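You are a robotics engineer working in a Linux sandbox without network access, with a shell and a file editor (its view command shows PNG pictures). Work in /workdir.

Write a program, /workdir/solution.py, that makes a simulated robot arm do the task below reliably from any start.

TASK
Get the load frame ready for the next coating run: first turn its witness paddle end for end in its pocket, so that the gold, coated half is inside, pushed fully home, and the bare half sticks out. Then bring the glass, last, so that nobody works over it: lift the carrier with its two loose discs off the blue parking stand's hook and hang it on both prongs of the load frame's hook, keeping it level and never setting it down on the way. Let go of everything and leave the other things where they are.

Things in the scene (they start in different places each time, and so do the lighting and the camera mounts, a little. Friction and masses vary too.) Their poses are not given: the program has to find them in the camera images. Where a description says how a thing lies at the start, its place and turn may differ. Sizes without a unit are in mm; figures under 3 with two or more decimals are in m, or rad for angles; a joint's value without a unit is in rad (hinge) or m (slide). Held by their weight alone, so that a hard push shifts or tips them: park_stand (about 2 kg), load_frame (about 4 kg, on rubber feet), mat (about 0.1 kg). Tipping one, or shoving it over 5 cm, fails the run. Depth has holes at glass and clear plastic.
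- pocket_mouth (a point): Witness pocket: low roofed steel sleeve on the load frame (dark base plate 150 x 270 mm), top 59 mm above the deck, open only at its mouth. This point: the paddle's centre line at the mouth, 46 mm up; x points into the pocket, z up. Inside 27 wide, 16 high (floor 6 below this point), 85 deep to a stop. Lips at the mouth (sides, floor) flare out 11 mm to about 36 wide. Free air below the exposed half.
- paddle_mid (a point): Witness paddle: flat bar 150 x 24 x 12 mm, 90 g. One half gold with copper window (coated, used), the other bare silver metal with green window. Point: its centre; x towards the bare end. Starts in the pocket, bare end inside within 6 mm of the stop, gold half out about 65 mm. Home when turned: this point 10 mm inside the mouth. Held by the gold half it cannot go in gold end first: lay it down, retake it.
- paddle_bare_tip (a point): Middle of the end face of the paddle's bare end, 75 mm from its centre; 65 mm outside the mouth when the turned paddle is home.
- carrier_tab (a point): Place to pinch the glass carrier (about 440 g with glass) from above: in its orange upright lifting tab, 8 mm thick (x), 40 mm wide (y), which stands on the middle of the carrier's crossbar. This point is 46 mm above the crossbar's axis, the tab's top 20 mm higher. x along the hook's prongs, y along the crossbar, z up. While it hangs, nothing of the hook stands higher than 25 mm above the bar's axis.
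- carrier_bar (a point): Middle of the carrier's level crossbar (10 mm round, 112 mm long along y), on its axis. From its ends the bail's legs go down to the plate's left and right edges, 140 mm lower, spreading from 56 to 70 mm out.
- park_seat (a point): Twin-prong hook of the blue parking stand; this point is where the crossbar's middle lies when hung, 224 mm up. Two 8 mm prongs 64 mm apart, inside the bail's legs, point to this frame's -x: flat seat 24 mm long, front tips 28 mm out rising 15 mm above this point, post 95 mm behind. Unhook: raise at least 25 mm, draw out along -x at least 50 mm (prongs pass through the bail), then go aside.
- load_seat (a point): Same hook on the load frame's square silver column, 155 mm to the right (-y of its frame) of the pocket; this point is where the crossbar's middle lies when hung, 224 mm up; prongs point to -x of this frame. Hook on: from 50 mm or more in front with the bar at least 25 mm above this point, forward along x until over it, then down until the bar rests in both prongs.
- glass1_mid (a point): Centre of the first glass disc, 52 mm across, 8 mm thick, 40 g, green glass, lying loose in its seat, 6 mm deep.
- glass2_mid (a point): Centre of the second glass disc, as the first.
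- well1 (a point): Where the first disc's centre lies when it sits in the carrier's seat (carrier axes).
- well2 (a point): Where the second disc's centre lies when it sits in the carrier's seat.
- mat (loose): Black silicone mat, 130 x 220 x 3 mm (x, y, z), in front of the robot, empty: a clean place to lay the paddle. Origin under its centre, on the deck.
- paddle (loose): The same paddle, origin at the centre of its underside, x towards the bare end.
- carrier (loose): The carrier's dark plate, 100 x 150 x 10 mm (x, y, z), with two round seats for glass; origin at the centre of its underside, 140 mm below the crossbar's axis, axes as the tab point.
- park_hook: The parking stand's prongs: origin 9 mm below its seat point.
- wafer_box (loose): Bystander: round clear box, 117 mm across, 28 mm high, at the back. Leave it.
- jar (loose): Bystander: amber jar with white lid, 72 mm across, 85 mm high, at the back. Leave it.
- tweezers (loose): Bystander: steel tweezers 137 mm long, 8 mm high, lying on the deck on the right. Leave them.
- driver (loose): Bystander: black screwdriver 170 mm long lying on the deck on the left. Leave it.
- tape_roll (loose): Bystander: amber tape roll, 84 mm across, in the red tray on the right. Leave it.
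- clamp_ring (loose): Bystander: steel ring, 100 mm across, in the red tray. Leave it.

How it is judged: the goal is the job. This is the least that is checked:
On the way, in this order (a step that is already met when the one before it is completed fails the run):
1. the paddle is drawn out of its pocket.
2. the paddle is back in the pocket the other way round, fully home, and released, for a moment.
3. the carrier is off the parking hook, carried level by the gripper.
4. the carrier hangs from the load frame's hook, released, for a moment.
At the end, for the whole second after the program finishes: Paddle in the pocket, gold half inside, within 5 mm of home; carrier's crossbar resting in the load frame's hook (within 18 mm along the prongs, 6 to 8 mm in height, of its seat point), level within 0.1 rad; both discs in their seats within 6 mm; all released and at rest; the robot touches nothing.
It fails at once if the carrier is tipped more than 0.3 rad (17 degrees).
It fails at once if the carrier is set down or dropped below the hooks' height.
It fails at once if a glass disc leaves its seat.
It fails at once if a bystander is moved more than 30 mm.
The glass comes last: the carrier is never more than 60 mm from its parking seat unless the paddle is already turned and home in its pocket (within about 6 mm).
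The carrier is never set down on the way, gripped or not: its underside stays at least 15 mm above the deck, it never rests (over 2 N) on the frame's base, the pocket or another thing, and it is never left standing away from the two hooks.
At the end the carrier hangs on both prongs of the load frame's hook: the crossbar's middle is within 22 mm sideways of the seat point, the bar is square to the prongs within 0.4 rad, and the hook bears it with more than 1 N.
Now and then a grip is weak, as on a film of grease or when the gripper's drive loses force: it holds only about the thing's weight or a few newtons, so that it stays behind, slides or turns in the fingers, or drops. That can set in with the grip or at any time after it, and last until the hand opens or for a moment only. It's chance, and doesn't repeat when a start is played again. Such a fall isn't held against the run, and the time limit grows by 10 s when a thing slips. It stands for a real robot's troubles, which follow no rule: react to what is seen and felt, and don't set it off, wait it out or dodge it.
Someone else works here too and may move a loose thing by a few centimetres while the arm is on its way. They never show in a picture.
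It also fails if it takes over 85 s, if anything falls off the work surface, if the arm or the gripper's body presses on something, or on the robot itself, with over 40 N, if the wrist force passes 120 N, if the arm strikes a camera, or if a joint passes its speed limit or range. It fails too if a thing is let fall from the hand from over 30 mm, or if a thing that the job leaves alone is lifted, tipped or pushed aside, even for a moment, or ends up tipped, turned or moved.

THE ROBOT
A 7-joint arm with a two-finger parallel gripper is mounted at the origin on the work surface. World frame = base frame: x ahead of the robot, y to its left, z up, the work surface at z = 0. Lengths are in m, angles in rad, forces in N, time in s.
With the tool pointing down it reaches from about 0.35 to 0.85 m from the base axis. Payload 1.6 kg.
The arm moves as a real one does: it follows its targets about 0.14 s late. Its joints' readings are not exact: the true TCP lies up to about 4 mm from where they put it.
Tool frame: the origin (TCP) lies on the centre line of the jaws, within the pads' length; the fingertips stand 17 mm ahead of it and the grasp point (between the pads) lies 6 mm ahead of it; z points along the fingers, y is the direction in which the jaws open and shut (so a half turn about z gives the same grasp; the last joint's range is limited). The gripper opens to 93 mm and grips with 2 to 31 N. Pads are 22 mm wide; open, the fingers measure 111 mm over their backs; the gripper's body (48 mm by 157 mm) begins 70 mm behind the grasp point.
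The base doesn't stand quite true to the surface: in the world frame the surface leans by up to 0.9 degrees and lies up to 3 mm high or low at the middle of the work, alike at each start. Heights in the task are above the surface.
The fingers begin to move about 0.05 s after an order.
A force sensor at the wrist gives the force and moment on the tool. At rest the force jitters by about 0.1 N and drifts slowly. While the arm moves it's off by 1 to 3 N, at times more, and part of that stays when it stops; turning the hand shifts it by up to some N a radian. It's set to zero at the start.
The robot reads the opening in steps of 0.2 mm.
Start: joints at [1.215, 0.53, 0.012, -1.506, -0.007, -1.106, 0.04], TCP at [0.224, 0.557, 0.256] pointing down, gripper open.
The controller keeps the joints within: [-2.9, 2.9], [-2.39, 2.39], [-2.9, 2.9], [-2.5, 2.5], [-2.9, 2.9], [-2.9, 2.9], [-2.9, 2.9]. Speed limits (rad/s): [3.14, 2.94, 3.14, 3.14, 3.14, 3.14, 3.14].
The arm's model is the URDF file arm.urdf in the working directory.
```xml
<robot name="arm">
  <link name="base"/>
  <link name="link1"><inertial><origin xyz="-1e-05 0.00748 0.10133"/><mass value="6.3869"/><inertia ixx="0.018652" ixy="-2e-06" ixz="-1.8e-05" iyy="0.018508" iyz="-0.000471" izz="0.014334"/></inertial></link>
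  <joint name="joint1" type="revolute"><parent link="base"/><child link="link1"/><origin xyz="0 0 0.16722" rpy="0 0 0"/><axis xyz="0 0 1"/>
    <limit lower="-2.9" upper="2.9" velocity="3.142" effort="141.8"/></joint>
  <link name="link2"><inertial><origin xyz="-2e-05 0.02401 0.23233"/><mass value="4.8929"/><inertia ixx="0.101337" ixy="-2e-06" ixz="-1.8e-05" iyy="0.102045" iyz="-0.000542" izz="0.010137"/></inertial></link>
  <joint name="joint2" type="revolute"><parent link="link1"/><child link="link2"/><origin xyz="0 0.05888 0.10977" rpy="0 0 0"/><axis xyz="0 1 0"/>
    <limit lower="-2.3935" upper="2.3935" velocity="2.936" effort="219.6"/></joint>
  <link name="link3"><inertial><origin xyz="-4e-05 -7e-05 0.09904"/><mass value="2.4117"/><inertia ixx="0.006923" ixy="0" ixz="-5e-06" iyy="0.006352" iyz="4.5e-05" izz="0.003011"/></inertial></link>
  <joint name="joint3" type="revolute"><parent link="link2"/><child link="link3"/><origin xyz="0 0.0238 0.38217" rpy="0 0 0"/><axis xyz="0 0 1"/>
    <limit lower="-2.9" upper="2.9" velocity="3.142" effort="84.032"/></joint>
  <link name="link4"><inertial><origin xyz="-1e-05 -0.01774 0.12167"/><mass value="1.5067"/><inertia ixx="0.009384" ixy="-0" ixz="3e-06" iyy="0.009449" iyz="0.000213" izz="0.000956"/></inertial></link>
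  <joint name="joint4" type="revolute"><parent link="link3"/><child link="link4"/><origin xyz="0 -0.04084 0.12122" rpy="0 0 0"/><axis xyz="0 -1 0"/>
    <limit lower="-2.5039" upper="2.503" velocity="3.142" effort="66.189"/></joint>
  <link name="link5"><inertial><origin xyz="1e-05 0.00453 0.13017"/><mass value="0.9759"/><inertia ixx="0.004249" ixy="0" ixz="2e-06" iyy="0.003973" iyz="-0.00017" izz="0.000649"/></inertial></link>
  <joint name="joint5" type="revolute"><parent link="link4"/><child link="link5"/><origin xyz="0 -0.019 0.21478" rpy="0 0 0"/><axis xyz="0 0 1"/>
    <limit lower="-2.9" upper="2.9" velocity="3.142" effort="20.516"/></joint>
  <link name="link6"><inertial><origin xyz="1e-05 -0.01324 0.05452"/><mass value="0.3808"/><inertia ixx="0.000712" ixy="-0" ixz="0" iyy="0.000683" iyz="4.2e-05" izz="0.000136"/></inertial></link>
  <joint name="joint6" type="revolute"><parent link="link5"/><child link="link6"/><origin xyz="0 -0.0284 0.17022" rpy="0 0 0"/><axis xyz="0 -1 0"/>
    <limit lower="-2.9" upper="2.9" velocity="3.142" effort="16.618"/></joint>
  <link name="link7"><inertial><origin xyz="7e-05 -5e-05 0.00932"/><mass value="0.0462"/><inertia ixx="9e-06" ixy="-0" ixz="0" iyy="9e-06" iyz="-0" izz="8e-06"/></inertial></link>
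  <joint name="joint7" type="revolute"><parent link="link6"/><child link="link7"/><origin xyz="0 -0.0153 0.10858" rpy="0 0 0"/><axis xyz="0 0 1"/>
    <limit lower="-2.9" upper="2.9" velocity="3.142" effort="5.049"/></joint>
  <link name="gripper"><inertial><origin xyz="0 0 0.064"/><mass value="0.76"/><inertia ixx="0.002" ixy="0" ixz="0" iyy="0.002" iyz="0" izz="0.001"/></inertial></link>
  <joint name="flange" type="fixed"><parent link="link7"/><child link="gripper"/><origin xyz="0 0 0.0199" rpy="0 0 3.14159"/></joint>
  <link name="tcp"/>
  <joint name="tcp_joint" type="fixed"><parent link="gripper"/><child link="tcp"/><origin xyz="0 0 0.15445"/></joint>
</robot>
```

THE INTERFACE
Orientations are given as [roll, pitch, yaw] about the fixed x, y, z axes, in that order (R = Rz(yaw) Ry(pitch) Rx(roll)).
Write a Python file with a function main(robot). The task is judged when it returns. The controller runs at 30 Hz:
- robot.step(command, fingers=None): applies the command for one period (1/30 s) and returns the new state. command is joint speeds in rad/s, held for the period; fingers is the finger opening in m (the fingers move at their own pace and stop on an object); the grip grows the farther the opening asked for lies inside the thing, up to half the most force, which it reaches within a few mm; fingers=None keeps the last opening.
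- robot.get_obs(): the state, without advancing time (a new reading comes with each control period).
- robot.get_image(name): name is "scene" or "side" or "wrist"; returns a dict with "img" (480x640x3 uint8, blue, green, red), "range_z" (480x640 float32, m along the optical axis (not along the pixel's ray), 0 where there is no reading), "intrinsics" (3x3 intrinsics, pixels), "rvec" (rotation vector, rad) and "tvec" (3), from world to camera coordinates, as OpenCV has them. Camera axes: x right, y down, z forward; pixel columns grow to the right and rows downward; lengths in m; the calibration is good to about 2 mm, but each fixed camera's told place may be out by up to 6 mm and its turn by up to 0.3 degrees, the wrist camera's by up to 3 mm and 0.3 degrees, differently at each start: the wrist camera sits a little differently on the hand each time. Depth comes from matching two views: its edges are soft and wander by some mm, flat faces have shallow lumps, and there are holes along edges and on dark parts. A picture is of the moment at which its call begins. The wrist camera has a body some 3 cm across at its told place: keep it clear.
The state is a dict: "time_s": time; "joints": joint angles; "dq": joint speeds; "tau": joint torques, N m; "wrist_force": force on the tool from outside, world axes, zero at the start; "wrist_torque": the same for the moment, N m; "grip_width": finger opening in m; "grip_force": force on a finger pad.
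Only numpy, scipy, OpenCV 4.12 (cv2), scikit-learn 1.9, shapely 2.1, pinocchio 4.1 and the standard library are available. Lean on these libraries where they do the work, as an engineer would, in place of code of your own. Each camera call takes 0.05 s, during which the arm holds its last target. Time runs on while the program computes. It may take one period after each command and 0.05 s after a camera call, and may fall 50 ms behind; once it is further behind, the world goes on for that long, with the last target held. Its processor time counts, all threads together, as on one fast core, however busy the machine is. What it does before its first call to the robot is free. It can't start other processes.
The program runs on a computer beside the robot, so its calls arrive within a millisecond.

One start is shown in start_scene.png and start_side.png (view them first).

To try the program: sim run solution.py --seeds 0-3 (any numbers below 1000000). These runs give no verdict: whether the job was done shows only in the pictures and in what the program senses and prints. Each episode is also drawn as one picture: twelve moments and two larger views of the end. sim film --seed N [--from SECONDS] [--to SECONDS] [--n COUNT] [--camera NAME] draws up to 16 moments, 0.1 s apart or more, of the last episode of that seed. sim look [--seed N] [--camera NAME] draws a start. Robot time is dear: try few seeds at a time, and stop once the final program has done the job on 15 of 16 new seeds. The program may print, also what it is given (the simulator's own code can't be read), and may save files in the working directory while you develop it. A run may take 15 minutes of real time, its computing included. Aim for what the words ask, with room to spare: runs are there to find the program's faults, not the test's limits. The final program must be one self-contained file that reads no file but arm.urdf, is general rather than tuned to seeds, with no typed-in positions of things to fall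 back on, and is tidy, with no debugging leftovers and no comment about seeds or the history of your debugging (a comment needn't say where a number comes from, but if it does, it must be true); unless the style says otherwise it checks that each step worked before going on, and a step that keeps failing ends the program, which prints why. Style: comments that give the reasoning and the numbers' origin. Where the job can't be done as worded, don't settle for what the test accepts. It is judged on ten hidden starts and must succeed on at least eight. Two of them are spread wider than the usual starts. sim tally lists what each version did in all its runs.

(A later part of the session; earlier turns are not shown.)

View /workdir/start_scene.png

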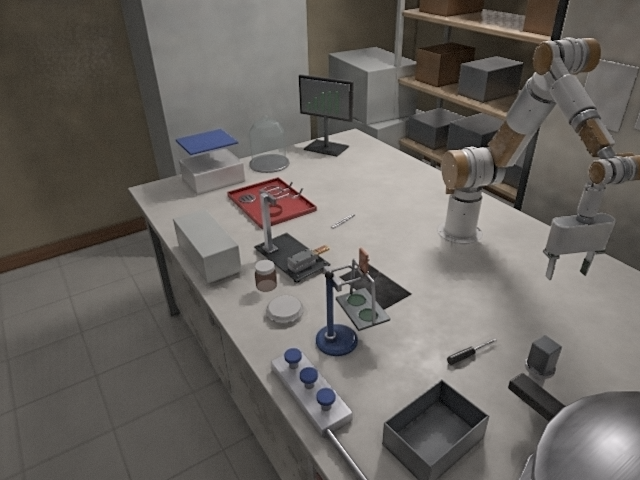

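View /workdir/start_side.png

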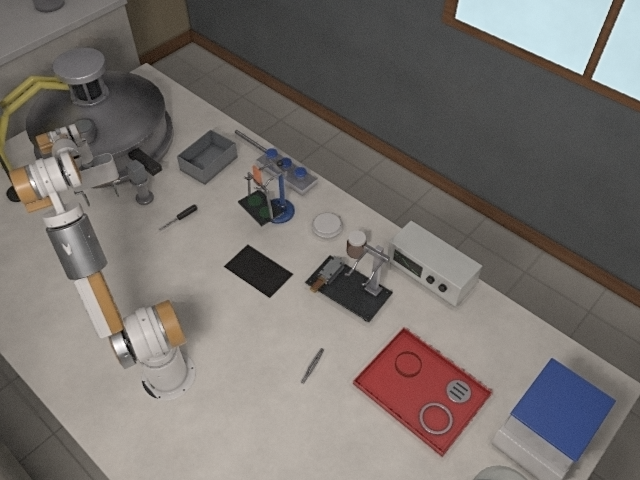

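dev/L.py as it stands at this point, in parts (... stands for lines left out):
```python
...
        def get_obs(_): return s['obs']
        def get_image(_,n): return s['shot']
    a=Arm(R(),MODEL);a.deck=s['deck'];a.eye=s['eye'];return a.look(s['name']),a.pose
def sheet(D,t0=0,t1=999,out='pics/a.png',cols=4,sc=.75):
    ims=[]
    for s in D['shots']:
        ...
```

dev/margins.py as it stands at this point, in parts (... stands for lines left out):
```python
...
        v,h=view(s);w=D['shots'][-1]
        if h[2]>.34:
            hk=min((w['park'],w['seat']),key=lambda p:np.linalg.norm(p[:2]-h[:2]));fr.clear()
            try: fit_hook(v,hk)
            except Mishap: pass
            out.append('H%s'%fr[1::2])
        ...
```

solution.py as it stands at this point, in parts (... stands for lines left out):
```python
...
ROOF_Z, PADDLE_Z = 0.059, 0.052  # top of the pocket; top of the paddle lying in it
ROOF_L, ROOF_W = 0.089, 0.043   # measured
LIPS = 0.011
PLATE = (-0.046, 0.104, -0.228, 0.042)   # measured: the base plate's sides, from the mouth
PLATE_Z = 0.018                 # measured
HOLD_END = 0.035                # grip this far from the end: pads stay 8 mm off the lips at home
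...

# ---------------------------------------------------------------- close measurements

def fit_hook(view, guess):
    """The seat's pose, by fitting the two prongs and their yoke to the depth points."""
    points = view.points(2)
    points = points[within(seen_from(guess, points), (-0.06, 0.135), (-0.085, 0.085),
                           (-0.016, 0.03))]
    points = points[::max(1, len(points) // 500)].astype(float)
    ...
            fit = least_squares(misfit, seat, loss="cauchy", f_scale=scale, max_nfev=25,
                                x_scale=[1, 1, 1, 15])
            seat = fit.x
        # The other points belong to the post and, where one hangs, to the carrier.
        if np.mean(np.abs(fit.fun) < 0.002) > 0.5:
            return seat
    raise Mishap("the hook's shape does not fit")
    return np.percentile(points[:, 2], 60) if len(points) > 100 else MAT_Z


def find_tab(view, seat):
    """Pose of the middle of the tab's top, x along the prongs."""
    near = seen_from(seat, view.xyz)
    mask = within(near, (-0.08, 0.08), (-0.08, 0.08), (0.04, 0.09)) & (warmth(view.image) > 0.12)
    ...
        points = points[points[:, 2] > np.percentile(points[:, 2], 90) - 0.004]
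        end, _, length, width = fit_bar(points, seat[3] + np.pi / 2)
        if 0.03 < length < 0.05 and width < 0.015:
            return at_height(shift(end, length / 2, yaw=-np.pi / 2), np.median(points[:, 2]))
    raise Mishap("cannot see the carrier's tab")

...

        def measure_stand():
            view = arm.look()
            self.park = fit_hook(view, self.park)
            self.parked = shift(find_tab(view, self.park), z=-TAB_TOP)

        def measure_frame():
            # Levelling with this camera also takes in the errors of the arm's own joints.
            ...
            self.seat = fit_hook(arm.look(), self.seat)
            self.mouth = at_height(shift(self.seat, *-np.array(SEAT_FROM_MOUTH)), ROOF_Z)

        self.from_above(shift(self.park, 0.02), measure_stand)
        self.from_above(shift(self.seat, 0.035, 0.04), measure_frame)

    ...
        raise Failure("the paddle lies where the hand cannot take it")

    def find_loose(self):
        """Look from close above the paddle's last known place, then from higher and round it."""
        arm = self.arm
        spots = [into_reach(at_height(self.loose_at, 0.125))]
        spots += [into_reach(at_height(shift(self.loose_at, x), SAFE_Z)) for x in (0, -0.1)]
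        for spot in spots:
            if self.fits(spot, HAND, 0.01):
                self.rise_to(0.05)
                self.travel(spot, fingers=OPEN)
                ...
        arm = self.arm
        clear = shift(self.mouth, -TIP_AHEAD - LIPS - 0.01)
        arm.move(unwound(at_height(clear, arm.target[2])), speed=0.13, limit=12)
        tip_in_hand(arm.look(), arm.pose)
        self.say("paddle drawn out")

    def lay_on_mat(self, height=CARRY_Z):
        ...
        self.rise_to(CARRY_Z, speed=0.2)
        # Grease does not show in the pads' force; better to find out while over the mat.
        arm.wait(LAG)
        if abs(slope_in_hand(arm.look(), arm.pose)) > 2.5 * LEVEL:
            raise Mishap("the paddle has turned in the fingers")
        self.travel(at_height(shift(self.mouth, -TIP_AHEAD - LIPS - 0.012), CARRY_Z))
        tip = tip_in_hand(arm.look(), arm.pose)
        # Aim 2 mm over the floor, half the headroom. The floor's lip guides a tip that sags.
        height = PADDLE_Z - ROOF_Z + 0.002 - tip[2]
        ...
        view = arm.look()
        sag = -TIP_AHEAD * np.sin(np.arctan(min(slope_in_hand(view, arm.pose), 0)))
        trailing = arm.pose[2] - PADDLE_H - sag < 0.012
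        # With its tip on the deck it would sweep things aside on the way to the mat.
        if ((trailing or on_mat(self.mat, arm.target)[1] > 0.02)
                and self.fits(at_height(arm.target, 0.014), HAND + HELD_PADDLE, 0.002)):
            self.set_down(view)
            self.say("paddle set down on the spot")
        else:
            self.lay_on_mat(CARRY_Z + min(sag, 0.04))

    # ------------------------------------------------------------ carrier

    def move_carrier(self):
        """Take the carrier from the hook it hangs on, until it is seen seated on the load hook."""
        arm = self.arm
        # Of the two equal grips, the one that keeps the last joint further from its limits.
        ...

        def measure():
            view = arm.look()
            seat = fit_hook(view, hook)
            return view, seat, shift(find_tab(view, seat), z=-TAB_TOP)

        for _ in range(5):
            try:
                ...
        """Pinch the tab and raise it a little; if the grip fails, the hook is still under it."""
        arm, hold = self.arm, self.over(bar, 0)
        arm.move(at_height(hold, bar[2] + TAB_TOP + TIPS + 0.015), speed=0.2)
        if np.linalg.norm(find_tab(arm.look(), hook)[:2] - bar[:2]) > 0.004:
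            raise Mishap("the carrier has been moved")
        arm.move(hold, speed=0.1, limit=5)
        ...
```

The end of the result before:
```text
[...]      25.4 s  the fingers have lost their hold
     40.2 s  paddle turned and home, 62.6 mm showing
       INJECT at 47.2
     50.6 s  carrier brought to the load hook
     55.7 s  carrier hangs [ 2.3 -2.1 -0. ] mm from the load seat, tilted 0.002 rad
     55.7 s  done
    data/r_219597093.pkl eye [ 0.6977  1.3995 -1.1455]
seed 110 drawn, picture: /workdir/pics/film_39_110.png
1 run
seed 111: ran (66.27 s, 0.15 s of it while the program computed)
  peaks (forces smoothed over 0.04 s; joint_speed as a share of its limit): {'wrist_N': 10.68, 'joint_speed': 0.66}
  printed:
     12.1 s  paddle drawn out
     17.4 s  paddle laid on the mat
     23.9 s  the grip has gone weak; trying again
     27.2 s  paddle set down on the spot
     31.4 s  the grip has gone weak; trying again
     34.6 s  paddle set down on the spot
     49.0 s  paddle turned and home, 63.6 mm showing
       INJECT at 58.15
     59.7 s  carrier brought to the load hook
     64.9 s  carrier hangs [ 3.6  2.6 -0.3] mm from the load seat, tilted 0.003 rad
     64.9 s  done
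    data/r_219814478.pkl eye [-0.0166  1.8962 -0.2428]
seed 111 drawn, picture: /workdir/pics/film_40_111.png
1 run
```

```bash
cd /workdir; python3 - <<'E'
exec(open('dev/L.py').read())
D=load(219223390);ims=[]
for s in D['shots']:
    if s['name']=='wrist' and 26<s['obs']['time_s']<43:
        v,h=view(s);m=raised(v,s['mouth']);im=v.image.copy();im[m]=im[m]//2+[0,0,127];ims.append(im);print(round(s['obs']['time_s'],1),h,[np.round(fit_bar(p,0)[1:],3) for p,c in blobs(v,m)])
D=load(218521061);s=D['shots'][3];v,h=view(s);m=within(seen_from(D['shots'][-1]['park'],v.xyz),(-.06,.135),(-.085,.085),(-.016,.03));im=v.image.copy();im[m]=im[m]//2+[0,0,127];ims.append(im)
while len(ims)%4: ims.append(im*0)
cv2.imwrite('pics/a.png',cv2.resize(np.vstack([np.hstack(ims[i:i+4]) for i in range(0,len(ims),4)]),None,fx=.75,fy=.75))
trace(load(219597093),47,48,6);trace(load(219814478),58,58.6,2)
E
```

View /workdir/pics/a.png

```text
26.8 [ 0.3814  0.274   0.0817 -0.076 ] [array([-0.661,  0.078,  0.023]), array([-0.007,  0.032,  0.011])]
29.7 [ 0.4927 -0.0691  0.121   1.4088] [array([0.016, 0.093, 0.05 ])]
35.1 [ 0.4983 -0.0302  0.1236  1.4099] []
36.3 [ 0.4985 -0.0302  0.344   1.4092] [array([0.002, 0.097, 0.066]), array([0.036, 0.104, 0.05 ]), array([-0.019,  0.109,  0.006])]
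37.3 [ 0.4827 -0.1289  0.345   1.4091] [array([-0.007,  0.108,  0.073]), array([0.001, 0.053, 0.026]), array([0.088, 0.033, 0.027])]
40.5 [0.5102 0.3216 0.1463 0.1652] [array([-0.004,  0.057,  0.047]), array([0.009, 0.106, 0.025]), array([0.021, 0.073, 0.019]), array([-0.001,  0.146,  0.009])]
41.6 [0.4339 0.3079 0.125  0.1621] [array([-0.001,  0.146,  0.023]), array([-0.001,  0.075,  0.009]), array([0.071, 0.022, 0.008])]
42.6 [ 0.359   0.2785  0.0446 -0.1069] [array([0.   , 0.144, 0.023]), array([0.266, 0.036, 0.023]), array([0.401, 0.03 , 0.024])]
47.10 [ 598.2 -182.5  305.4] -1.482 lead [  1.2 -12.7   0.8] F [-1.4 -1.3 -4.6] M [ 0.08  -0.053 -0.046] w 8.0 g 15.5
47.30 [ 571.3 -186.7  306.9] -1.485 lead [  1.  -10.5  -0.7] F [-1.8 -1.1 -3.9] M [-0.009 -0.053 -0.045] w 8.0 g 15.5
47.50 [ 554.5 -189.5  307.5] -1.488 lead [ 0.3 -2.2 -1.3] F [-1.2 -2.5 -3.9] M [-0.046 -0.062 -0.044] w 8.0 g 15.5
47.75 [ 552.7 -190.   306.4] -1.488 lead [-0.  -0.5 -0.2] F [-1.1 -1.7 -3.6] M [ 0.046 -0.059 -0.047] w 8.0 g 15.5
47.95 [ 552.6 -189.9  306.1] -1.488 lead [-0.1 -0.3  0.3] F [-1.3 -1.6 -4. ] M [ 0.045 -0.053 -0.049] w 8.0 g 15.5
58.05 [524.9 -77.9 308.2] -1.434 lead [-11.9   0.6  -1. ] F [-0.1 -1.2 -4. ] M [0.004 0.094 0.003] w 8.0 g 15.5
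58.12 [523.9 -68.8 308.2] -1.432 lead [-9.8  1.  -1. ] F [ 0.5 -1.2 -3.9] M [-0.02   0.082  0.004] w 8.0 g 15.5
58.18 [523.5 -61.4 308. ] -1.430 lead [-9.   1.6 -0.8] F [ 0.3 -0.8 -3. ] M [-0.019  0.034  0.011] w 8.0 g 15.5
58.25 [523.7 -54.9 307.8] -1.429 lead [-9.2  2.6 -0.6] F [ 0.2 -1.3 -0.9] M [-0.059  0.026  0.011] w 8.0 g 0.6
58.32 [524.4 -48.4 307.6] -1.428 lead [-10.1   4.   -0.4] F [ 0.5 -0.7 -2.9] M [ 0.018 -0.005  0.006] w 8.0 g 15.5
58.38 [525.6 -41.2 307.3] -1.425 lead [-11.7   5.6  -0.1] F [ 0.7 -0.9 -4. ] M [-0.065 -0.039  0.004] w 8.0 g 15.5
58.45 [527.9 -32.9 307.3] -1.422 lead [-13.9   6.8  -0.1] F [ 1.8 -0.4 -3.8] M [-0.073 -0.057 -0.001] w 8.0 g 15.5
58.52 [531.1 -23.  307.3] -1.418 lead [-16.1   7.5  -0.1] F [ 1.8 -0.9 -3.6] M [-0.027 -0.07   0.002] w 8.0 g 15.5
58.58 [534.7 -11.5 307.2] -1.413 lead [-17.6   8.1  -0. ] F [ 1.  -0.6 -4.1] M [-0.001 -0.044  0.007] w 8.0 g 15.5
```

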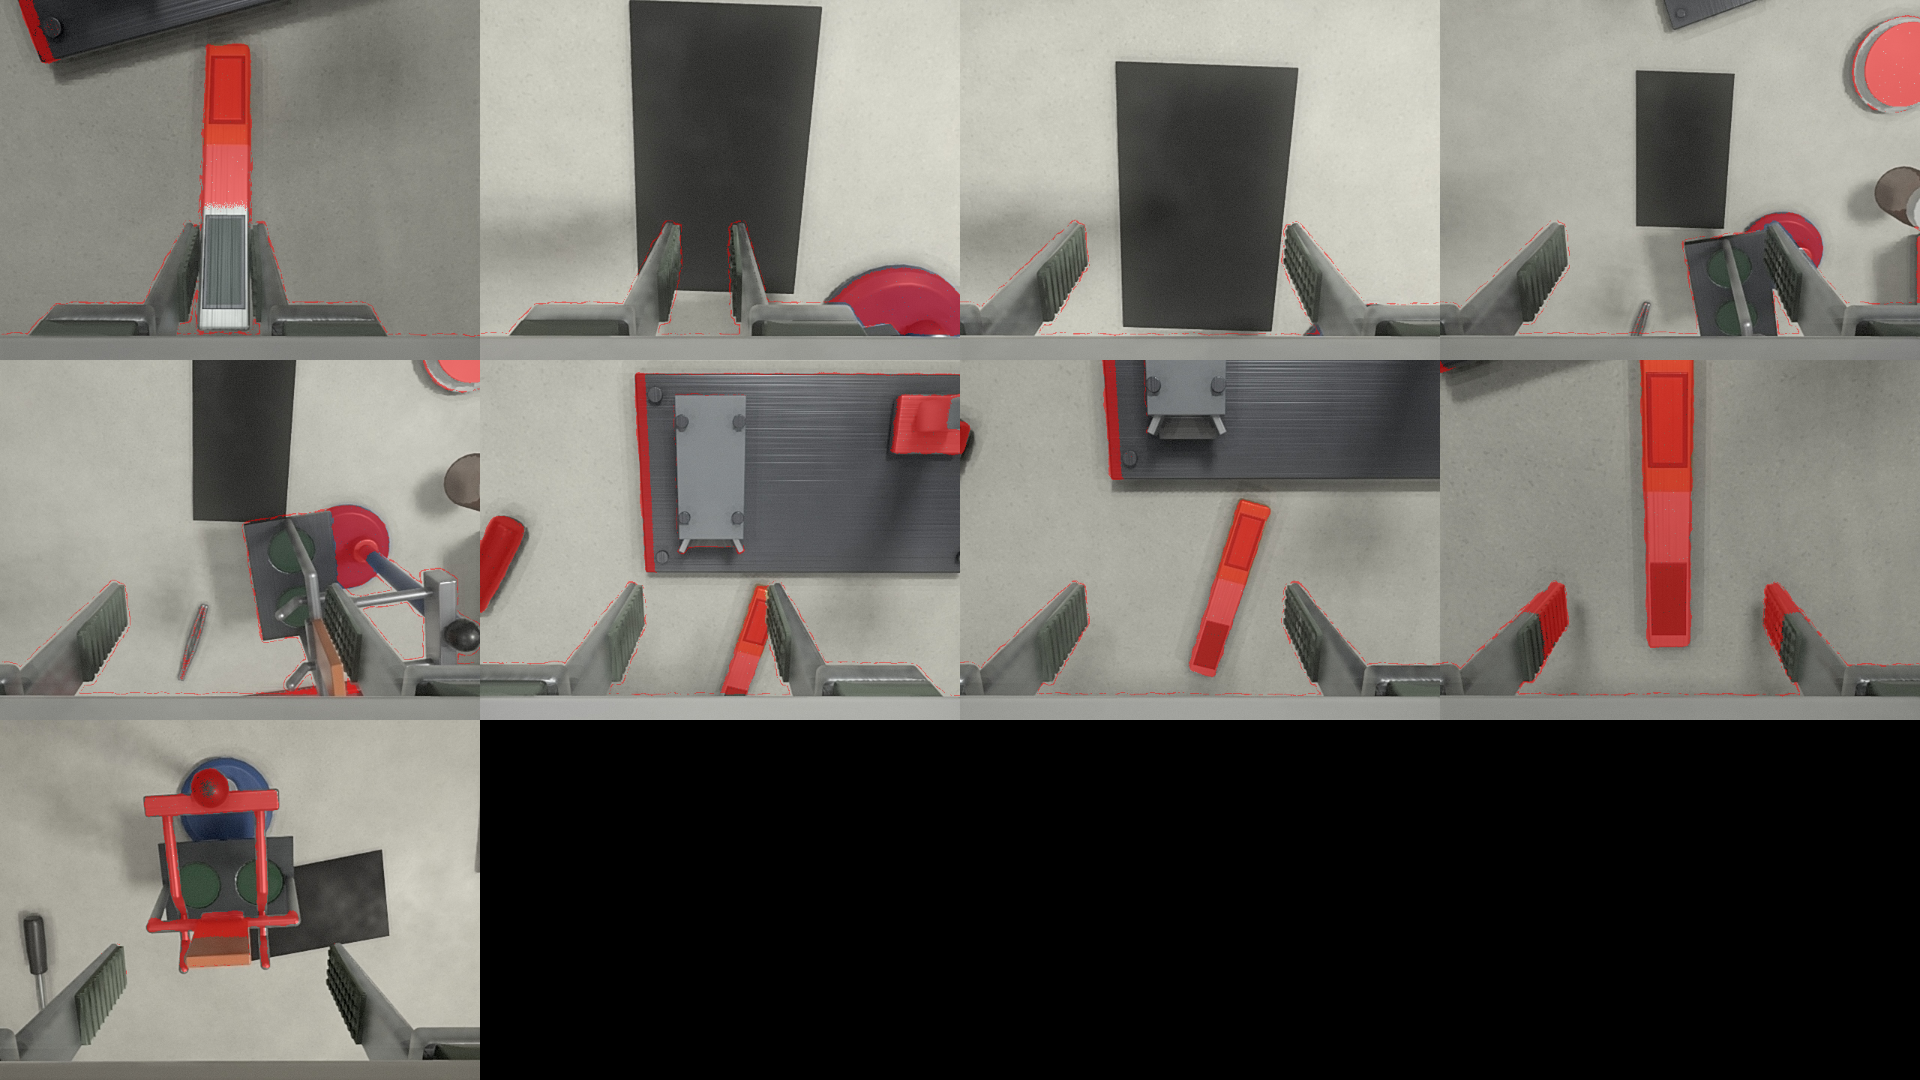

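```bash
cd /workdir; python3 - <<'E'
exec(open('dev/L.py').read())
for f in sorted(glob.glob('data/r_*'),key=os.path.getmtime)[-6:]:
    D=load(f[7:-4]);m=D['shots'][-1]['mouth']
    for s in D['shots'][4:7]:
        v,h=view(s)
        if s['name']=='wrist' and h[2]>.34 and np.linalg.norm((h-m)[:2])<.14:
            P=seen_from(at_height(m,0),v.points());P=P[within(P,(-.06,.12),(-.25,.07),(.0165,.0205))];print(np.percentile(P[:,0],[.2,99.8]),np.percentile(P[:,1],[.2,99.8]))
E
python3 - <<'E'
exec(open('dev/ed.py').read())
rep("PLATE = (-0.046, 0.104, -0.228, 0.042)","PLATE = (-0.044, 0.106, -0.218, 0.052)")
rep('''def fit_hook(view, guess):
    """The seat's pose, by fitting the two prongs and their yoke to the depth points."""
    points = view.points(2)
''','''def fit_hook(view, guess, bar=None):
    """The seat's pose, by fitting prongs and yoke to the depth points, less a crossbar's."""
    points = view.points(2)
    if bar is not None:
        points = points[np.abs(seen_from(bar, points)[:, 0]) > 0.01]
''')
rep("        # The other points belong to the post and, where one hangs, to the carrier.\n","        # A true fit explains about 0.7 of the points; the others are the post and soft edges.\n")
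rep('''def find_tab(view, seat):
    """Pose of the middle of the tab's top, x along the prongs."""''','''def find_bar(view, seat):
    """Pose of the middle of the carrier's crossbar, from the top of its orange tab."""''')
rep("            return at_height(shift(end, length / 2, yaw=-np.pi / 2), np.median(points[:, 2]))","            middle = shift(end, length / 2, yaw=-np.pi / 2)\n            return at_height(middle, np.median(points[:, 2]) - TAB_TOP)")
rep('''            self.park = fit_hook(view, self.park)
            self.parked = shift(find_tab(view, self.park), z=-TAB_TOP)
''','''            self.parked = find_bar(view, self.park)
            self.park = fit_hook(view, self.park, self.parked)
''')
rep("        self.from_above(shift(self.park, 0.02), measure_stand)","        # Seen along the crossbar, the tab hides little of the hook.\n        self.from_above(shift(self.park, yaw=np.pi / 2), measure_stand)")
rep('''            seat = fit_hook(view, hook)
            return view, seat, shift(find_tab(view, seat), z=-TAB_TOP)
''','''            found = find_bar(view, hook)
            return view, fit_hook(view, hook, found), found
''')
rep("find_tab(arm.look(), hook)","find_bar(arm.look(), hook)")
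rep('''        if abs(slope_in_hand(arm.look(), arm.pose)) > 2.5 * LEVEL:
            raise Mishap("the paddle has turned in the fingers")
''','''        tip_in_hand(arm.look(), arm.pose)
''')
rep('''then from higher and round it."""
        arm = self.arm
        spots = [into_reach(at_height(self.loose_at, 0.125))]
        spots += [into_reach(at_height(shift(self.loose_at, x), SAFE_Z)) for x in (0, -0.1)]
        for spot in spots:
''','''then from higher, then on its way."""
        arm = self.arm
        halfway = np.r_[(self.mat + shift(self.mouth, -0.1))[:2] / 2, SAFE_Z, self.loose_at[3]]
        for spot in map(into_reach, (at_height(self.loose_at, 0.125),
                                     at_height(self.loose_at, SAFE_Z), halfway)):
''')
between("        # With its tip on the deck it would","    # ------------------------------------------------------------ carrier",'''        # With its tip on the deck it would sweep things aside on the way to the mat.
        if trailing or on_mat(self.mat, arm.target)[1] > 0.02:
            for back in (0, 0.02, 0.04):
                spot = shift(arm.target, -back)
                if self.fits(at_height(spot, PADDLE_H + HOLD_UP), HAND + HELD_PADDLE, 0.003):
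                    arm.move(spot, speed=0.12, settle=0)
                    self.set_down(view)
                    self.say("paddle set down on the spot")
                    return
        self.lay_on_mat(CARRY_Z + min(sag, 0.04))

''')
save()
t=open('dev/margins.py').read().replace("try: fit_hook(v,hk)","try:\n                try: b=find_bar(v,hk)\n                except Mishap: b=None\n                fit_hook(v,hk,b)");open('dev/margins.py','w').write(t)
E
python3 dev/margins.py 12 | sed 's/ s-\?0\.[0-9]*//g'; python3 dev/coarse3.py | cut -c1-80; cat solution.py
```

```text
[-0.0357  0.1096] [-0.2133  0.0526]
[-0.0373  0.11  ] [-0.2125  0.0535]
[-0.0359  0.1091] [-0.2134  0.0523]
[-0.0382  0.1096] [-0.2134  0.0531]
[-0.035   0.1089] [-0.2126  0.0516]
[-0.0373  0.1095] [-0.2125  0.053 ]
[-0.0372  0.111 ] [-0.215  0.052]
[-0.0358  0.1095] [-0.2126  0.0504]
[-0.0341  0.1098] [-0.2114  0.0521]
[-0.036   0.1103] [-0.2127  0.0531]
[-0.0364  0.1095] [-0.2132  0.052 ]
[-0.0375  0.1095] [-0.2132  0.0529]
218513043 H[0.75] H[0.68] H[0.72] warm 0.27 warm 0.00 H[0.67] H[0.63]
218518352 H[0.76] H[0.65] H[0.69] warm 0.22 warm 0.00 H[0.68] H[0.64]
218521061 H[0.66] H[0.68] H[0.71] warm 0.26 warm 0.27 warm -0.01 H[0.67] H[0.64]
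218535339 H[0.76] H[0.71] H[0.71] warm 0.25 warm 0.01 H[0.69] H[0.63]
218665278 H[0.8] H[0.67] H[0.71] warm 0.22 warm 0.00
218711621 H[0.8] H[0.67] H[0.71] warm 0.24 warm -0.01
218795978 H[0.77] H[0.67] H[0.71] warm 0.20 warm 0.01
218888106 H[0.78] H[0.7] H[0.7] warm 0.24 warm -0.01
219223390 H[0.76] H[0.69] H[0.7] warm 0.20 H[0.81] H[0.6] warm -0.01
219376040 H[0.76] H[0.68] H[0.7] warm 0.25 warm -0.01 H[0.65] H[0.67] H[0.66]
219597093 H[0.77] H[0.76] H[0.66] H[0.71] warm 0.28 s-2.110 warm 0.01 H[0.67] H[0.64]
219814478 H[0.77] H[0.66] H[0.71] warm 0.25 warm 0.02 H[0.68] H[0.67]
[ 0.6  1.6 -0.5] [(0.79, 0.48), (0.62, 0), (0.81, 0.66)] [ 0.56 -0.2  -0.01] [ 0
[-0.1  2.7 -0.3] [(0.74, 0.49), (0.58, 0.43), (0.77, 0.65)] [ 0.51 -0.13  0.01] 
[-1.9  0.8  2.9] [(0.79, 0.47), (0.55, 0.38), (0.85, 0.65)] [0.58 0.34 0.09] [ 0
[ 0.8  1.1 -0.3] [(0.78, 0.48), (0.61, 0.37), (0.9, 0.68)] [0.55 0.34 0.19] [ 0.
[ 0.3  0.5 -0.9] [(0.77, 0.49), (0.54, 0.39), (0.86, 0.66)] [ 0.61  0.24 -0.05] 
[-1.4  3.9  0.2] [(0.79, 0.48), (0.57, 0.36), (0.87, 0.68)] [0.61 0.28 0.07] [ 0
[-1.1  1.8 -0.9] [(0.8, 0.46), (0.6, 0.47), (0.91, 0.71)] [ 0.52 -0.16  0.03] [0
[-0.9  2.2  1.3] [(0.81, 0.49), (0.62, 0.38), (0.95, 0.71)] [0.61 0.27 0.17] [ 0
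[1.1 1.1 1.5] [(0.75, 0.46), (0.49, 0.36), (0.81, 0.64)] [0.52 0.33 0.21] [ 0.54
[-2.2  4.2 -0.9] [(0.8, 0.47), (0.59, 0.37), (0.83, 0.67)] [ 0.6  -0.18  0.07] [
[ 0.6  1.4 -1.2] [(0.79, 0.45), (0.55, 0.4), (0.81, 0.64)] [0.53 0.31 0.03] [ 0.
[ 0.   1.9 -0.3] [(0.8, 0.47), (0.51, 0.33), (0.91, 0.7)] [0.63 0.26 0.17] [ 0.6
[-4.   1.5 -0.5] [(0.77, 0.48), (0.61, 0.44), (0.91, 0.7)] [ 0.59  0.28 -0.13] [
[-1.4  3.2 -0.4] [(0.76, 0.47), (0.59, 0.45), (0.88, 0.68)] [ 0.59  0.28 -0.03] 
[-0.1  1.3  1.7] [(0.79, 0.47), (0.6, 0.46), (0.82, 0.67)] [ 0.61 -0.15 -0.01] [
[-2.2  1.1  3.3] [(0.72, 0.47), (0.6, 0.35), (0.82, 0.65)] [ 0.59 -0.16 -0.01] [
"""Turn the witness paddle in its pocket, then move the glass carrier to the load frame.

The fixed cameras find the furniture to about a centimetre; the wrist camera then measures each
thing from close by, just before it is touched, and checks the result afterwards.

Everything is worked out in the deck frame: the base frame, tilted so that the work surface is
z = 0. A pose is (x, y, z, yaw), upright on the deck. The hand's pose is that of its grasp point,
with x towards the camera's side and y across the jaws. Units: m, rad, N, s.
Sizes come from the task's description, unless marked "measured" (in wrist depth pictures).
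"""
from collections import deque, namedtuple

import cv2
import numpy as np
import pinocchio as pin
import shapely
from scipy import ndimage
from scipy.optimize import least_squares
from scipy.spatial import KDTree
from scipy.spatial.transform import Rotation
from scipy.stats import theilslopes

DT = 1 / 30
LAG = 0.14                      # the arm follows its targets this late

# Hand
GRASP_AHEAD = 0.006             # grasp point ahead of the TCP
TIPS = 0.011                    # fingertips below the grasp point
OPEN, AJAR = 0.093, 0.058       # ajar leaves 17 mm on each side of the paddle
PAD_FRONT, PAD_TOP = 0.0105, 0.033   # measured: pads' face on the camera's side, and upper end
ROLL_RANGE = 2.75               # last joint's range of 2.9, less a margin
NEAREST = 0.31                  # from the base axis; the elbow's limit is met at 0.30
STRETCH = 0.87                  # shoulder to wrist; the URDF's straight arm has 0.888
SAFE_Z = 0.345                  # fingertips pass 40 mm over the tallest thing, the 290 mm tab
FIRM = 11.0                     # a sound grip reads 15.5 N on a pad; under this it is weak
BUMP = 18.0                     # unexpected force that stops a move; 40 N would fail the job

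# Paddle and pocket
PADDLE_L, PADDLE_W, PADDLE_H = 0.150, 0.024, 0.012
HOME_OUT = 0.065                # length that sticks out when it is home
ROOF_Z, PADDLE_Z = 0.059, 0.052  # top of the pocket; top of the paddle lying in it
ROOF_L, ROOF_W = 0.089, 0.043   # measured
LIPS = 0.011
PLATE = (-0.044, 0.106, -0.218, 0.052)   # measured: the base plate's sides, from the mouth
PLATE_Z = 0.018                 # measured
HOLD_END = 0.035                # grip this far from the end: pads stay 8 mm off the lips at home
HOLD_UP = 0.001                 # grasp point over the paddle's top: fingertips 2 mm off the mat
TIP_AHEAD, MIDDLE_AHEAD = PADDLE_L - HOLD_END, PADDLE_L / 2 - HOLD_END   # of the grasp point
CARRY_Z = 0.082                 # the held paddle's underside passes 10 mm over the pocket's top
MAT_L, MAT_W, MAT_Z = 0.220, 0.130, 0.003

# Hooks and carrier
SEAT_Z = 0.224
SEAT_FROM_MOUTH = (-0.028, -0.155)       # the x is measured
PRONG = np.array([[-0.028, 0.011], [-0.012, -0.009], [0.012, -0.009], [0.028, 0.009],
                  [0.090, 0.009]])       # measured: a prong's axis (x, z) from the seat point
YOKE = (0.089, 0.103, 0.044, 0.021)      # measured: bar behind the prongs (x, x, half width, top)
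TAB_TOP = 0.066                 # above the crossbar's axis
TAB_HOLD = 0.040                # 6 mm under the named point: more pad on the tab, yet the
                                # fingertips stay 4 mm higher than any part of the hook
TRAY_TOP = -0.130               # top of the carrier's plate, from the crossbar's axis
WELL_Y = 0.034                  # measured: the discs' seats, either side of the plate's middle
UNHOOK_UP, UNHOOK_OUT = 0.042, 0.065     # the least is 25 and 50 mm; the rest allows for slip


class Failure(Exception):
    """The job cannot go on."""


class Mishap(Exception):
    """A step went wrong in a way that a new look and a new try may put right."""


# ---------------------------------------------------------------- geometry

def wrap(angle):
    return (angle + np.pi) % (2 * np.pi) - np.pi


def turn(xy, yaw):
    """Rotate points (..., 2) about z; yaw broadcasts against them."""
    c, s = np.cos(yaw), np.sin(yaw)
    return np.stack([c * xy[..., 0] - s * xy[..., 1], s * xy[..., 0] + c * xy[..., 1]], -1)


def shift(pose, x=0.0, y=0.0, z=0.0, yaw=0.0):
    """The pose moved along its own axes."""
    return pose + np.array([*turn(np.array([x, y]), pose[3]), z, yaw])


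def at_height(pose, z):
    return np.array([pose[0], pose[1], z, pose[3]])


def seen_from(pose, points):
    """Points (..., 3) in the pose's own frame."""
    d = points[..., :3] - pose[:3].astype(points.dtype)
    return np.concatenate([turn(d, -float(pose[3])), d[..., 2:]], -1)


def within(points, x=(-9, 9), y=(-9, 9), z=(-9, 9)):
    """Mask of the points inside a box."""
    mask = True
    for axis, (lo, hi) in enumerate((x, y, z)):
        mask = mask & (points[..., axis] > lo) & (points[..., axis] < hi)
    return mask


def grid(xs, ys):
    return np.stack(np.meshgrid(xs, ys, indexing="ij"), -1)


def steps(half, step):
    return np.arange(-half, half + step / 2, step)


def corners(x0, x1, y0, y1):
    return np.array([[x0, y0], [x1, y0], [x1, y1], [x0, y1]])


def disc(radius, x=0.0):
    return turn(np.array([radius, 0.0]), np.arange(10) * np.pi / 5) + [x, 0.0]


def fit_plane(points, bands, start=None):
    """z = a x + b y + c, fitted to the points in ever narrower bands; (a, b, c), inliers."""
    design = np.c_[points[:, :2], np.ones(len(points))]
    plane = np.array([0, 0, np.median(points[:, 2])]) if start is None else start
    for band in bands:
        near = np.abs(design @ plane - points[:, 2]) < band
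        plane = np.linalg.lstsq(design[near], points[near, 2], rcond=None)[0]
    return plane, near


def levelling(points, noise):
    """The transform that brings the work surface among these points to z = 0."""
    points = points[within(points, z=(-0.03, 0.03))]
    if len(points) < 500:
        raise Failure("the work surface is not in view")
    (a, b, c), near = fit_plane(points, np.geomspace(0.014, 2 * noise, 7))
    x, y = points[near, :2].mean(0)
    move = np.eye(4)
    move[:3, :3] = Rotation.from_rotvec([-b, a, 0]).as_matrix()
    move[:3, 3] = [x, y, 0] - move[:3, :3] @ [x, y, a * x + b * y + c]
    return move


# ---------------------------------------------------------------- pictures

class View:
    """A colour picture with a 3-D point at each pixel (NaN where there is no depth)."""

    def __init__(self, shot, frame):
        """frame: transform from the coordinates of the camera's told pose to the wanted ones."""
        self.image, self.lens = shot["img"], shot["intrinsics"]
        told = np.eye(4)
        told[:3, :3], told[:3, 3] = cv2.Rodrigues(shot["rvec"])[0], np.ravel(shot["tvec"])
        self.camera = frame @ np.linalg.inv(told)
        depth = np.where(shot["range_z"] > 0, shot["range_z"], np.float32("nan"))
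        rows, cols = np.indices(depth.shape, np.float32, sparse=True)
        rays = cv2.merge([cols * depth, rows * depth, depth])
        self.xyz = cv2.transform(
            rays, np.c_[self.camera[:3, :3] @ np.linalg.inv(self.lens), self.camera[:3, 3]])

    def points(self, stride=1):
        points = self.xyz[::stride, ::stride].reshape(-1, 3)
        return points[np.isfinite(points[:, 2])]

    def rectify(self, pose, xs, ys):
        """Colour, and height over the pose, seen towards a grid in the pose's level plane."""
        xy = turn(grid(xs, ys), pose[3]) + pose[:2]
        points = np.dstack([xy, np.full(xy.shape[:2], pose[2])])
        pixels = (points - self.camera[:3, 3]) @ self.camera[:3, :3] @ self.lens.T
        pixels = (pixels[..., :2] / pixels[..., 2:]).astype(np.float32)
        colour = cv2.remap(self.image.astype(np.float32), pixels, None, cv2.INTER_LINEAR,
                           borderValue=(np.nan,) * 3)
        height = cv2.remap(np.ascontiguousarray(self.xyz[..., 2]), pixels, None,
                           cv2.INTER_NEAREST, borderValue=np.nan)
        return colour, height - pose[2]


def warmth(colour):
    """Red over blue, whatever the brightness: near 0 for greys, over 0.2 for gold or orange."""
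    blue, red = colour[..., 0].astype(np.float32), colour[..., 2].astype(np.float32)
    return (red - blue) / (red + blue + 10)


def camera_offset(points):
    """The wrist camera's mounting error, from where it sees the open pads (hand frame)."""
    pads = points[within(points, (-0.02, 0.02), (-0.06, 0.06), (-0.002, 0.024))]
    faces = pads[np.abs(pads[:, 0]) < 0.005, 1]
    left, right = np.median(faces[faces > 0]), np.median(faces[faces < 0])
    middle = (left + right) / 2
    behind = np.abs(points[:, 1] - middle) - (left - right) / 2   # depth into a finger
    front = points[(behind > 0.0015) & (behind < 0.005) & within(points, (0.005, 0.017),
                                                                 z=(-0.002, 0.024))]
    ledge = points[(behind > 0.0008) & (behind < 0.002) & within(points, (-0.005, 0.005),
                                                                 z=(0.027, 0.039))]
    offset = np.array([PAD_FRONT - np.median(front[:, 0]), -middle,
                       PAD_TOP - np.median(ledge[:, 2])])
    return np.clip(np.nan_to_num(offset), -0.006, 0.006)   # 2 + 3 mm, and 0.3 degrees at 150 mm


# ---------------------------------------------------------------- coarse search on maps of the deck

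CELL = 0.005
MAP_X, MAP_Y = np.arange(0.15, 1.0, CELL), np.arange(-0.7, 0.7, CELL)   # the arm's reach, ahead
MAP_XY = grid(MAP_X, MAP_Y)
UNSEEN = 0.4                    # a hidden cell's score, between disagreeing (0) and agreeing (1)


def cells(xy):
    """Flat indices into a map; points beyond it fall on its rim."""
    i = np.clip((xy[..., 0] - MAP_X[0]) / CELL + 0.5, 0, len(MAP_X) - 1).astype(int)
    j = np.clip((xy[..., 1] - MAP_Y[0]) / CELL + 0.5, 0, len(MAP_Y) - 1).astype(int)
    return i * len(MAP_Y) + j


def height_map(view):
    """Highest point in each cell, NaN where unseen. The arm overhead is left out."""
    points = view.points()
    points = points[within(points, MAP_X[[0, -1]], MAP_Y[[0, -1]], (-0.02, 0.31))]
    heights = np.full(MAP_XY.shape[:2], np.nan, np.float32)
    np.fmax.at(heights.ravel(), cells(points), points[:, 2])
    # A slanting view from afar skips cells; they take the middle value of their neighbours.
    around = np.sort([np.roll(heights, by, (0, 1)) for by in ((0, 1), (0, -1), (1, 0), (-1, 0))], 0)
    seen = np.isfinite(around).sum(0)
    middle = np.take_along_axis(around, (seen // 2)[None], 0)[0]
    return np.where(np.isnan(heights) & (seen >= 2), middle, heights)


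def dark_map(view):
    """1 where the deck is black, 0 where it is light, NaN where something stands in the way."""
    colour, height = view.rectify(np.array([0, 0, MAT_Z, 0]), MAP_X, MAP_Y)
    grey, flat = colour.max(-1), np.abs(height) < 0.011   # by its mean, red would be dark too
    if not flat.any():
        return np.full(grey.shape, np.nan)
    dark = grey < 0.45 * np.nanpercentile(grey[flat], 85)   # shadows are lighter than that
    return np.where(flat | (dark & np.isnan(height)), dark, np.nan)   # black may give no depth


def patch(x0, x1, y0, y1, value, step):
    """Template samples (x, y, expected value) that fill a rectangle."""
    xy = grid(np.linspace(x0, x1, round((x1 - x0) / step) + 1),
              np.linspace(y0, y1, round((y1 - y0) / step) + 1)).reshape(-1, 2)
    return np.c_[xy, np.full(len(xy), value)]


def rim(x0, x1, y0, y1, out, value, step):
    """Template samples round a rectangle, `out` outside it (or inside, if negative)."""
    x0, x1, y0, y1 = x0 - out, x1 + out, y0 - out, y1 + out
    return np.vstack([patch(*side, value, step) for side in
                      ((x0, x0, y0, y1), (x1, x1, y0, y1), (x0, x1, y0, y0), (x0, x1, y1, y1))])


def best_match(maps, template, tolerance, places, yaws):
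    """The pose at which the template agrees best with the maps, and the share that agrees."""
    xy = (turn(template[:, :2], yaws[:, None]).astype(np.float32)
          + places[:, None, None].astype(np.float32))
    index, score = cells(xy), 0.0
    for values in maps:
        error = (values.ravel()[index] - template[:, 2].astype(np.float32)) / tolerance
        agrees = np.where(np.isnan(error), UNSEEN, 1 / (1 + error * error))
        score = score + agrees.mean(-1) / len(maps)
    i, j = np.unravel_index(score.argmax(), score.shape)
    return np.array([*places[i], 0.0, yaws[j]]), score[i, j]


def search(maps, template, tolerance, places, yaws, name):
< truncated lines 310-1046 >
... turned and home."""
        mishaps = 0
        for _ in range(12):
            try:
                if self.loose_at is not None:
                    self.fetch_loose()
                elif self.work_at_pocket():
                    return
            except Mishap as mishap:
                mishaps += 1
                if mishaps > 4:
                    raise Failure(f"the paddle keeps going wrong: {mishap}") from None
                self.say(f"{mishap}; trying again")
                self.recover_paddle()
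        raise Failure("the paddle will not go home")

    def work_at_pocket(self):
        """Look at the pocket and take the next step there; True when there is none left."""
        arm = self.arm
        self.travel(shift(self.mouth, -0.012, z=0.085), fingers=AJAR)
        view = arm.look()
        self.mouth = fit_mouth(view, self.mouth)
        # The hook goes with the pocket, should a push ever shift the frame.
        if self.seat_from_mouth is None:
            self.seat_from_mouth = seen_from(self.mouth, self.seat)
        self.seat = shift(self.mouth, *self.seat_from_mouth)
        paddle = paddle_in_pocket(view, self.mouth)
        if paddle is None:
            self.loose_at = shift(self.mouth, -0.09)
            raise Mishap("the paddle is not in the pocket")
        x, _, z = seen_from(self.mouth, paddle.end)
        # The camera reads up to 2 mm short, so it is trusted alone only at the nominal length.
        if not paddle.gold and -x < HOME_OUT + 0.0025 * self.felt_stop:
            self.say(f"paddle turned and home, {-x * 1000:.1f} mm showing")
            return True
        # Gripping on the pocket's axis centres the paddle in its 3 mm of side play; 1.5 mm up
        # it slides without scraping the floor.
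        self.take(paddle._replace(end=shift(self.mouth, x, 0, z)))
        line = shift(self.mouth, x + HOLD_END, 0, PADDLE_Z - ROOF_Z + HOLD_UP + 0.0015)
        arm.move(unwound(line), speed=0.05, settle=0 if paddle.gold else 0.2)
        if paddle.gold:
            self.draw_out()
            self.lay_on_mat()
        else:
            self.push_in(TIP_AHEAD)
        return False

    def fetch_loose(self):
        """Put the free paddle in the pocket or, if it lies badly for that, back on the mat."""
        paddle = self.find_loose()
        if paddle is None:
            self.loose_at = None        # it may have stayed in the pocket after all
            raise Mishap("cannot see the paddle")
        for end in (paddle, other_end(paddle)):
            if self.fits(grip_pose(end), HAND, 0.001):
                self.take(end)
                if end.gold or abs(end.rise) > LEVEL:
                    self.lay_on_mat()
                else:
                    self.insert()
                return
        raise Failure("the paddle lies where the hand cannot take it")

    def find_loose(self):
        """Look from close above the paddle's last known place, then from higher, then on its way."""
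        arm = self.arm
        halfway = np.r_[(self.mat + shift(self.mouth, -0.1))[:2] / 2, SAFE_Z, self.loose_at[3]]
        for spot in map(into_reach, (at_height(self.loose_at, 0.125),
                                     at_height(self.loose_at, SAFE_Z), halfway)):
            if self.fits(spot, HAND, 0.01):
                self.rise_to(0.05)
                self.travel(spot, fingers=OPEN)
                paddle = paddle_lying(arm.look(), self.mouth)
                if paddle:
                    self.loose_at = shift(paddle.end, PADDLE_L / 2)
                    return paddle
        return None

    def take(self, paddle):
        """Grip the paddle near this end, after a last look from just above it."""
        arm, hold = self.arm, grip_pose(paddle)
        opening = OPEN if self.fits(hold, OPEN_FINGERS, 0.015) else AJAR
        self.travel(shift(hold, z=0.03), fingers=opening)
        if not still_there(arm.look(), paddle):
            raise Mishap("the paddle has been moved")
        arm.move(hold, speed=0.06, limit=5, settle=0.15)
        arm.grip(PADDLE_W - 0.002, PADDLE_W + 0.002)
        self.gold_held = paddle.gold

    def draw_out(self):
        """Pull the paddle along the pocket's axis until its tip is 10 mm clear of the lips."""
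        arm = self.arm
        clear = shift(self.mouth, -TIP_AHEAD - LIPS - 0.01)
        arm.move(unwound(at_height(clear, arm.target[2])), speed=0.13, limit=12)
        tip_in_hand(arm.look(), arm.pose)
        self.say("paddle drawn out")

    def lay_on_mat(self, height=CARRY_Z):
        """Carry the paddle low to the mat, making sure that the mat is still there."""
        arm = self.arm
        self.rise_to(height, speed=0.2)
        for _ in range(3):
            bed = choose_bed(self.mat, self.mouth, self.obstacles())
            self.travel(at_height(bed, height), settle=0.15)
            view = arm.look()
            planned = np.array(on_mat(self.mat, bed))
            self.mat = find_mat([view, arm.look("side"), arm.look("scene")], self.mat)
            if (on_mat(self.mat, bed) > np.minimum(planned - 0.012, [0, 0.02])).all():
                break
            self.say("the mat has been moved")
        self.set_down(view)
        self.say(f"paddle laid on the {'mat' if on_mat(self.mat, bed)[1] > 0 else 'deck'}")

    def set_down(self, view):
        """Lower the paddle where it is and let go once the ground is felt."""
        arm = self.arm
        bed = at_height(arm.target, ground_under(view, arm.target) + PADDLE_H + HOLD_UP)
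        arm.move(shift(bed, z=0.004), speed=0.15)
        # The arm is stiff: a touch at 12 mm/s gave 30 N, hence the crawl.
        if not arm.feel(shift(bed, z=-0.005), 0.004, 2.5, arm.force):
            self.say("felt no ground under the paddle, though it is down as far as it should go")
        arm.release(AJAR)
        self.loose_at = self.under_hand()

    def insert(self):
        """Line the held paddle's tip up with the mouth, as the camera sees both, and push it in."""
        arm = self.arm
        self.rise_to(CARRY_Z, speed=0.2)
        # Grease does not show in the pads' force; better to find out while over the mat.
        arm.wait(LAG)
        tip_in_hand(arm.look(), arm.pose)
        self.travel(at_height(shift(self.mouth, -TIP_AHEAD - LIPS - 0.012), CARRY_Z))
        tip = tip_in_hand(arm.look(), arm.pose)
        # Aim 2 mm over the floor, half the headroom. The floor's lip guides a tip that sags.
        height = PADDLE_Z - ROOF_Z + 0.002 - tip[2]
        arm.move(unwound(shift(self.mouth, -tip[0] - LIPS - 0.008, -tip[1], height)), speed=0.15)
        self.push_in(tip[0])

    def push_in(self, tip_ahead):
        """Slowly through the mouth, faster along the sleeve, and slowly up to the stop."""
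        arm, rest = self.arm, self.arm.force

        def push_to(depth, speed, limit):
            way = depth - tip_ahead - seen_from(self.mouth, arm.target)[0]
            return way > 0.001 and arm.feel(shift(arm.target, way), speed, limit, rest, True)

        if push_to(0.01, 0.022, 5.0) or push_to(PADDLE_L - HOME_OUT - 0.006, 0.05, 7.0):
            raise Mishap("the paddle caught on its way in")
        # Should the stop not be felt, the push ends with the pads (11 mm) still off the lips.
        self.felt_stop = push_to(tip_ahead - LIPS - 0.012, 0.01, 5.0)
        arm.release(AJAR)
        self.loose_at = None

    def recover_paddle(self):
        """End up with an open hand, the paddle resting somewhere, and a place to look for it."""
        arm = self.arm
        x, y, z = seen_from(self.mouth, arm.pose)
        at_pocket = (x > -0.15 and abs(y) < 0.01 and z < 0.005
                     and abs(wrap(arm.pose[3] - self.mouth[3])) < 0.1)
        arm.wary = False
        try:
            if arm.held and at_pocket and -0.1 < x < -0.05:
                # The tip is inside: slide it on until the pocket can bear the paddle.
                arm.feel(shift(arm.target, -0.045 - x), 0.04, 4.0, arm.force, yielding=True)
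            if arm.held and not (at_pocket and seen_from(self.mouth, arm.pose)[0] > -0.07):
                self.put_away(at_pocket)
                return
        except Mishap as mishap:
            self.say(str(mishap))
            if arm.held and arm.pose[2] > 0.035:
                raise Failure("cannot put the paddle down") from None
        if arm.held or arm.lost:
            self.loose_at = None if at_pocket else self.under_hand()
        arm.release(AJAR)
        self.rise_to(CARRY_Z + 0.01, speed=0.15)

    def under_hand(self):
        return shift(self.arm.pose, MIDDLE_AHEAD, yaw=np.pi * self.gold_held)

    def put_away(self, at_pocket):
        """Put down a paddle that is no longer well held, so that it can be taken afresh."""
        arm = self.arm
        if at_pocket:                   # back off until even a paddle that has slid is clear
            back = shift(self.mouth, PLATE[0] - TIP_AHEAD - 0.015)
            arm.move(into_reach(at_height(back, arm.target[2])), speed=0.12)
        view = arm.look()
        sag = -TIP_AHEAD * np.sin(np.arctan(min(slope_in_hand(view, arm.pose), 0)))
        trailing = arm.pose[2] - PADDLE_H - sag < 0.012
        # With its tip on the deck it would sweep things aside on the way to the mat.
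        if trailing or on_mat(self.mat, arm.target)[1] > 0.02:
            for back in (0, 0.02, 0.04):
                spot = shift(arm.target, -back)
                if self.fits(at_height(spot, PADDLE_H + HOLD_UP), HAND + HELD_PADDLE, 0.003):
                    arm.move(spot, speed=0.12, settle=0)
                    self.set_down(view)
                    self.say("paddle set down on the spot")
                    return
        self.lay_on_mat(CARRY_Z + min(sag, 0.04))

    # ------------------------------------------------------------ carrier

    def move_carrier(self):
        """Take the carrier from the hook it hangs on, until it is seen seated on the load hook."""
        arm = self.arm
        # Of the two equal grips, the one that keeps the last joint further from its limits.
        self.quarter = min((np.pi / 2, -np.pi / 2), key=lambda yaw: max(
            abs(roll(unwound(shift(hook, yaw=yaw)))) for hook in (self.park, self.seat)))
        hook, loaded, trouble = self.park, False, "it does not settle in the seat"

        def measure():
            view = arm.look()
            found = find_bar(view, hook)
            return view, fit_hook(view, hook, found), found

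        for _ in range(5):
            try:
                view, hook, bar = self.from_above(shift(hook, yaw=self.quarter), measure)
                if loaded and self.hangs_well(view, hook, bar):
                    return
                self.lift(hook, bar)
                if not loaded:
                    self.park = hook
                    self.unhook()
                    hook, loaded, self.parked = self.seat, True, None
                    self.carry()
                self.hang(hook)
            except Mishap as mishap:
                trouble = mishap
                if arm.held:
                    raise Failure(f"with the carrier in the air, {mishap}") from None
                self.say(f"{mishap}; trying again")
                arm.release(OPEN)
        raise Failure(f"the carrier keeps going wrong: {trouble}")

    def over(self, hook, up, out=0.0):
        """The hand's pose that holds the crossbar this far above and in front of the seat."""
        return unwound(shift(hook, -out, 0, TAB_HOLD + up, self.quarter))

    def hangs_well(self, view, hook, bar):
        """Compare with the flat seat and about half of the task's other tolerances."""
        off, tilt = seen_from(hook, bar), np.hypot(*fit_tray(view, bar)[:2])
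        self.say(f"carrier hangs {np.round(off * 1000, 1)} mm from the load seat, "
                 f"tilted {tilt:.3f} rad")
        if not discs_seated(view, bar):
            raise Failure("a glass disc is not in its seat")
        return (np.abs(off) < [0.010, 0.012, 0.004]).all() and tilt < 0.05

    def slip(self):
        """How far the held carrier has slid down in the fingers, by the height of its plate."""
        bar = shift(self.arm.pose, z=-TAB_HOLD, yaw=-self.quarter)
        return -fit_tray(self.arm.look(), bar)[2]

    def lift(self, hook, bar):
        """Pinch the tab and raise it a little; if the grip fails, the hook is still under it."""
        arm, hold = self.arm, self.over(bar, 0)
        arm.move(at_height(hold, bar[2] + TAB_TOP + TIPS + 0.015), speed=0.2)
        if np.linalg.norm(find_bar(arm.look(), hook)[:2] - bar[:2]) > 0.004:
            raise Mishap("the carrier has been moved")
        arm.move(hold, speed=0.1, limit=5)
        empty = arm.force[2]
        arm.grip(0.006, 0.010)
        try:
            arm.move(shift(hold, z=0.008), speed=0.04, accel=0.3)
            if empty - arm.force[2] < 2.5 or self.slip() > 0.003:     # it weighs about 4.3 N
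                raise Mishap("the carrier slips in the fingers")
            arm.move(at_height(hold, self.over(hook, UNHOOK_UP)[2]), settle=0, **GENTLY)
        except Mishap:
            arm.wary = False
            if arm.held:
                arm.feel(hold, 0.025, 2.5, arm.force)
            arm.release(OPEN)
            raise
        # Away from the seat a sudden stop would only shake a weak grip loose.
        arm.wary = False

    def unhook(self):
        """Draw the carrier off the prongs; it goes back on if the grip is not fit for the trip."""
        self.arm.move(self.over(self.park, UNHOOK_UP, UNHOOK_OUT), settle=0.15, **GENTLY)
        if not self.arm.firm or self.slip() > 0.005:
            self.hang(self.park)
            raise Mishap("the carrier slips in the fingers")

    def carry(self):
        """Round to the front of the load hook, at one height."""
        route = plan_route(self.arm.target, self.over(self.seat, UNHOOK_UP, UNHOOK_OUT),
                           HAND + HELD_CARRIER, self.obstacles(), 0.025)
        self.arm.move(*route, **GENTLY)
        self.say("carrier brought to the load hook")

    def hang(self, hook):
        """Over the seat, then down until the hook takes the weight."""
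        arm, slip = self.arm, self.slip()
        over = self.over(hook, UNHOOK_UP + slip)
        arm.move(at_height(arm.target, over[2]), over, self.over(hook, 0.008 + slip), **GENTLY)
        felt = arm.feel(self.over(hook, slip - 0.007), 0.007, 3.0, arm.force)
        # After a late slip the hook has the weight already; the plate's height then shows it.
        if not felt and abs(arm.pose[2] - TAB_HOLD - self.slip() - hook[2]) > 0.004:
            raise Mishap("the hook is not under the crossbar")
        arm.release(OPEN)


MODEL = pin.buildModelFromUrdf("arm.urdf")


def main(robot):
    cv2.setNumThreads(1)
    job = Job(Arm(robot, MODEL))
    try:
        job.survey()
        job.turn_paddle()
        job.move_carrier()
        job.say("done")
    except (Failure, Mishap) as reason:
        job.say(f"stopped: {reason}")
```

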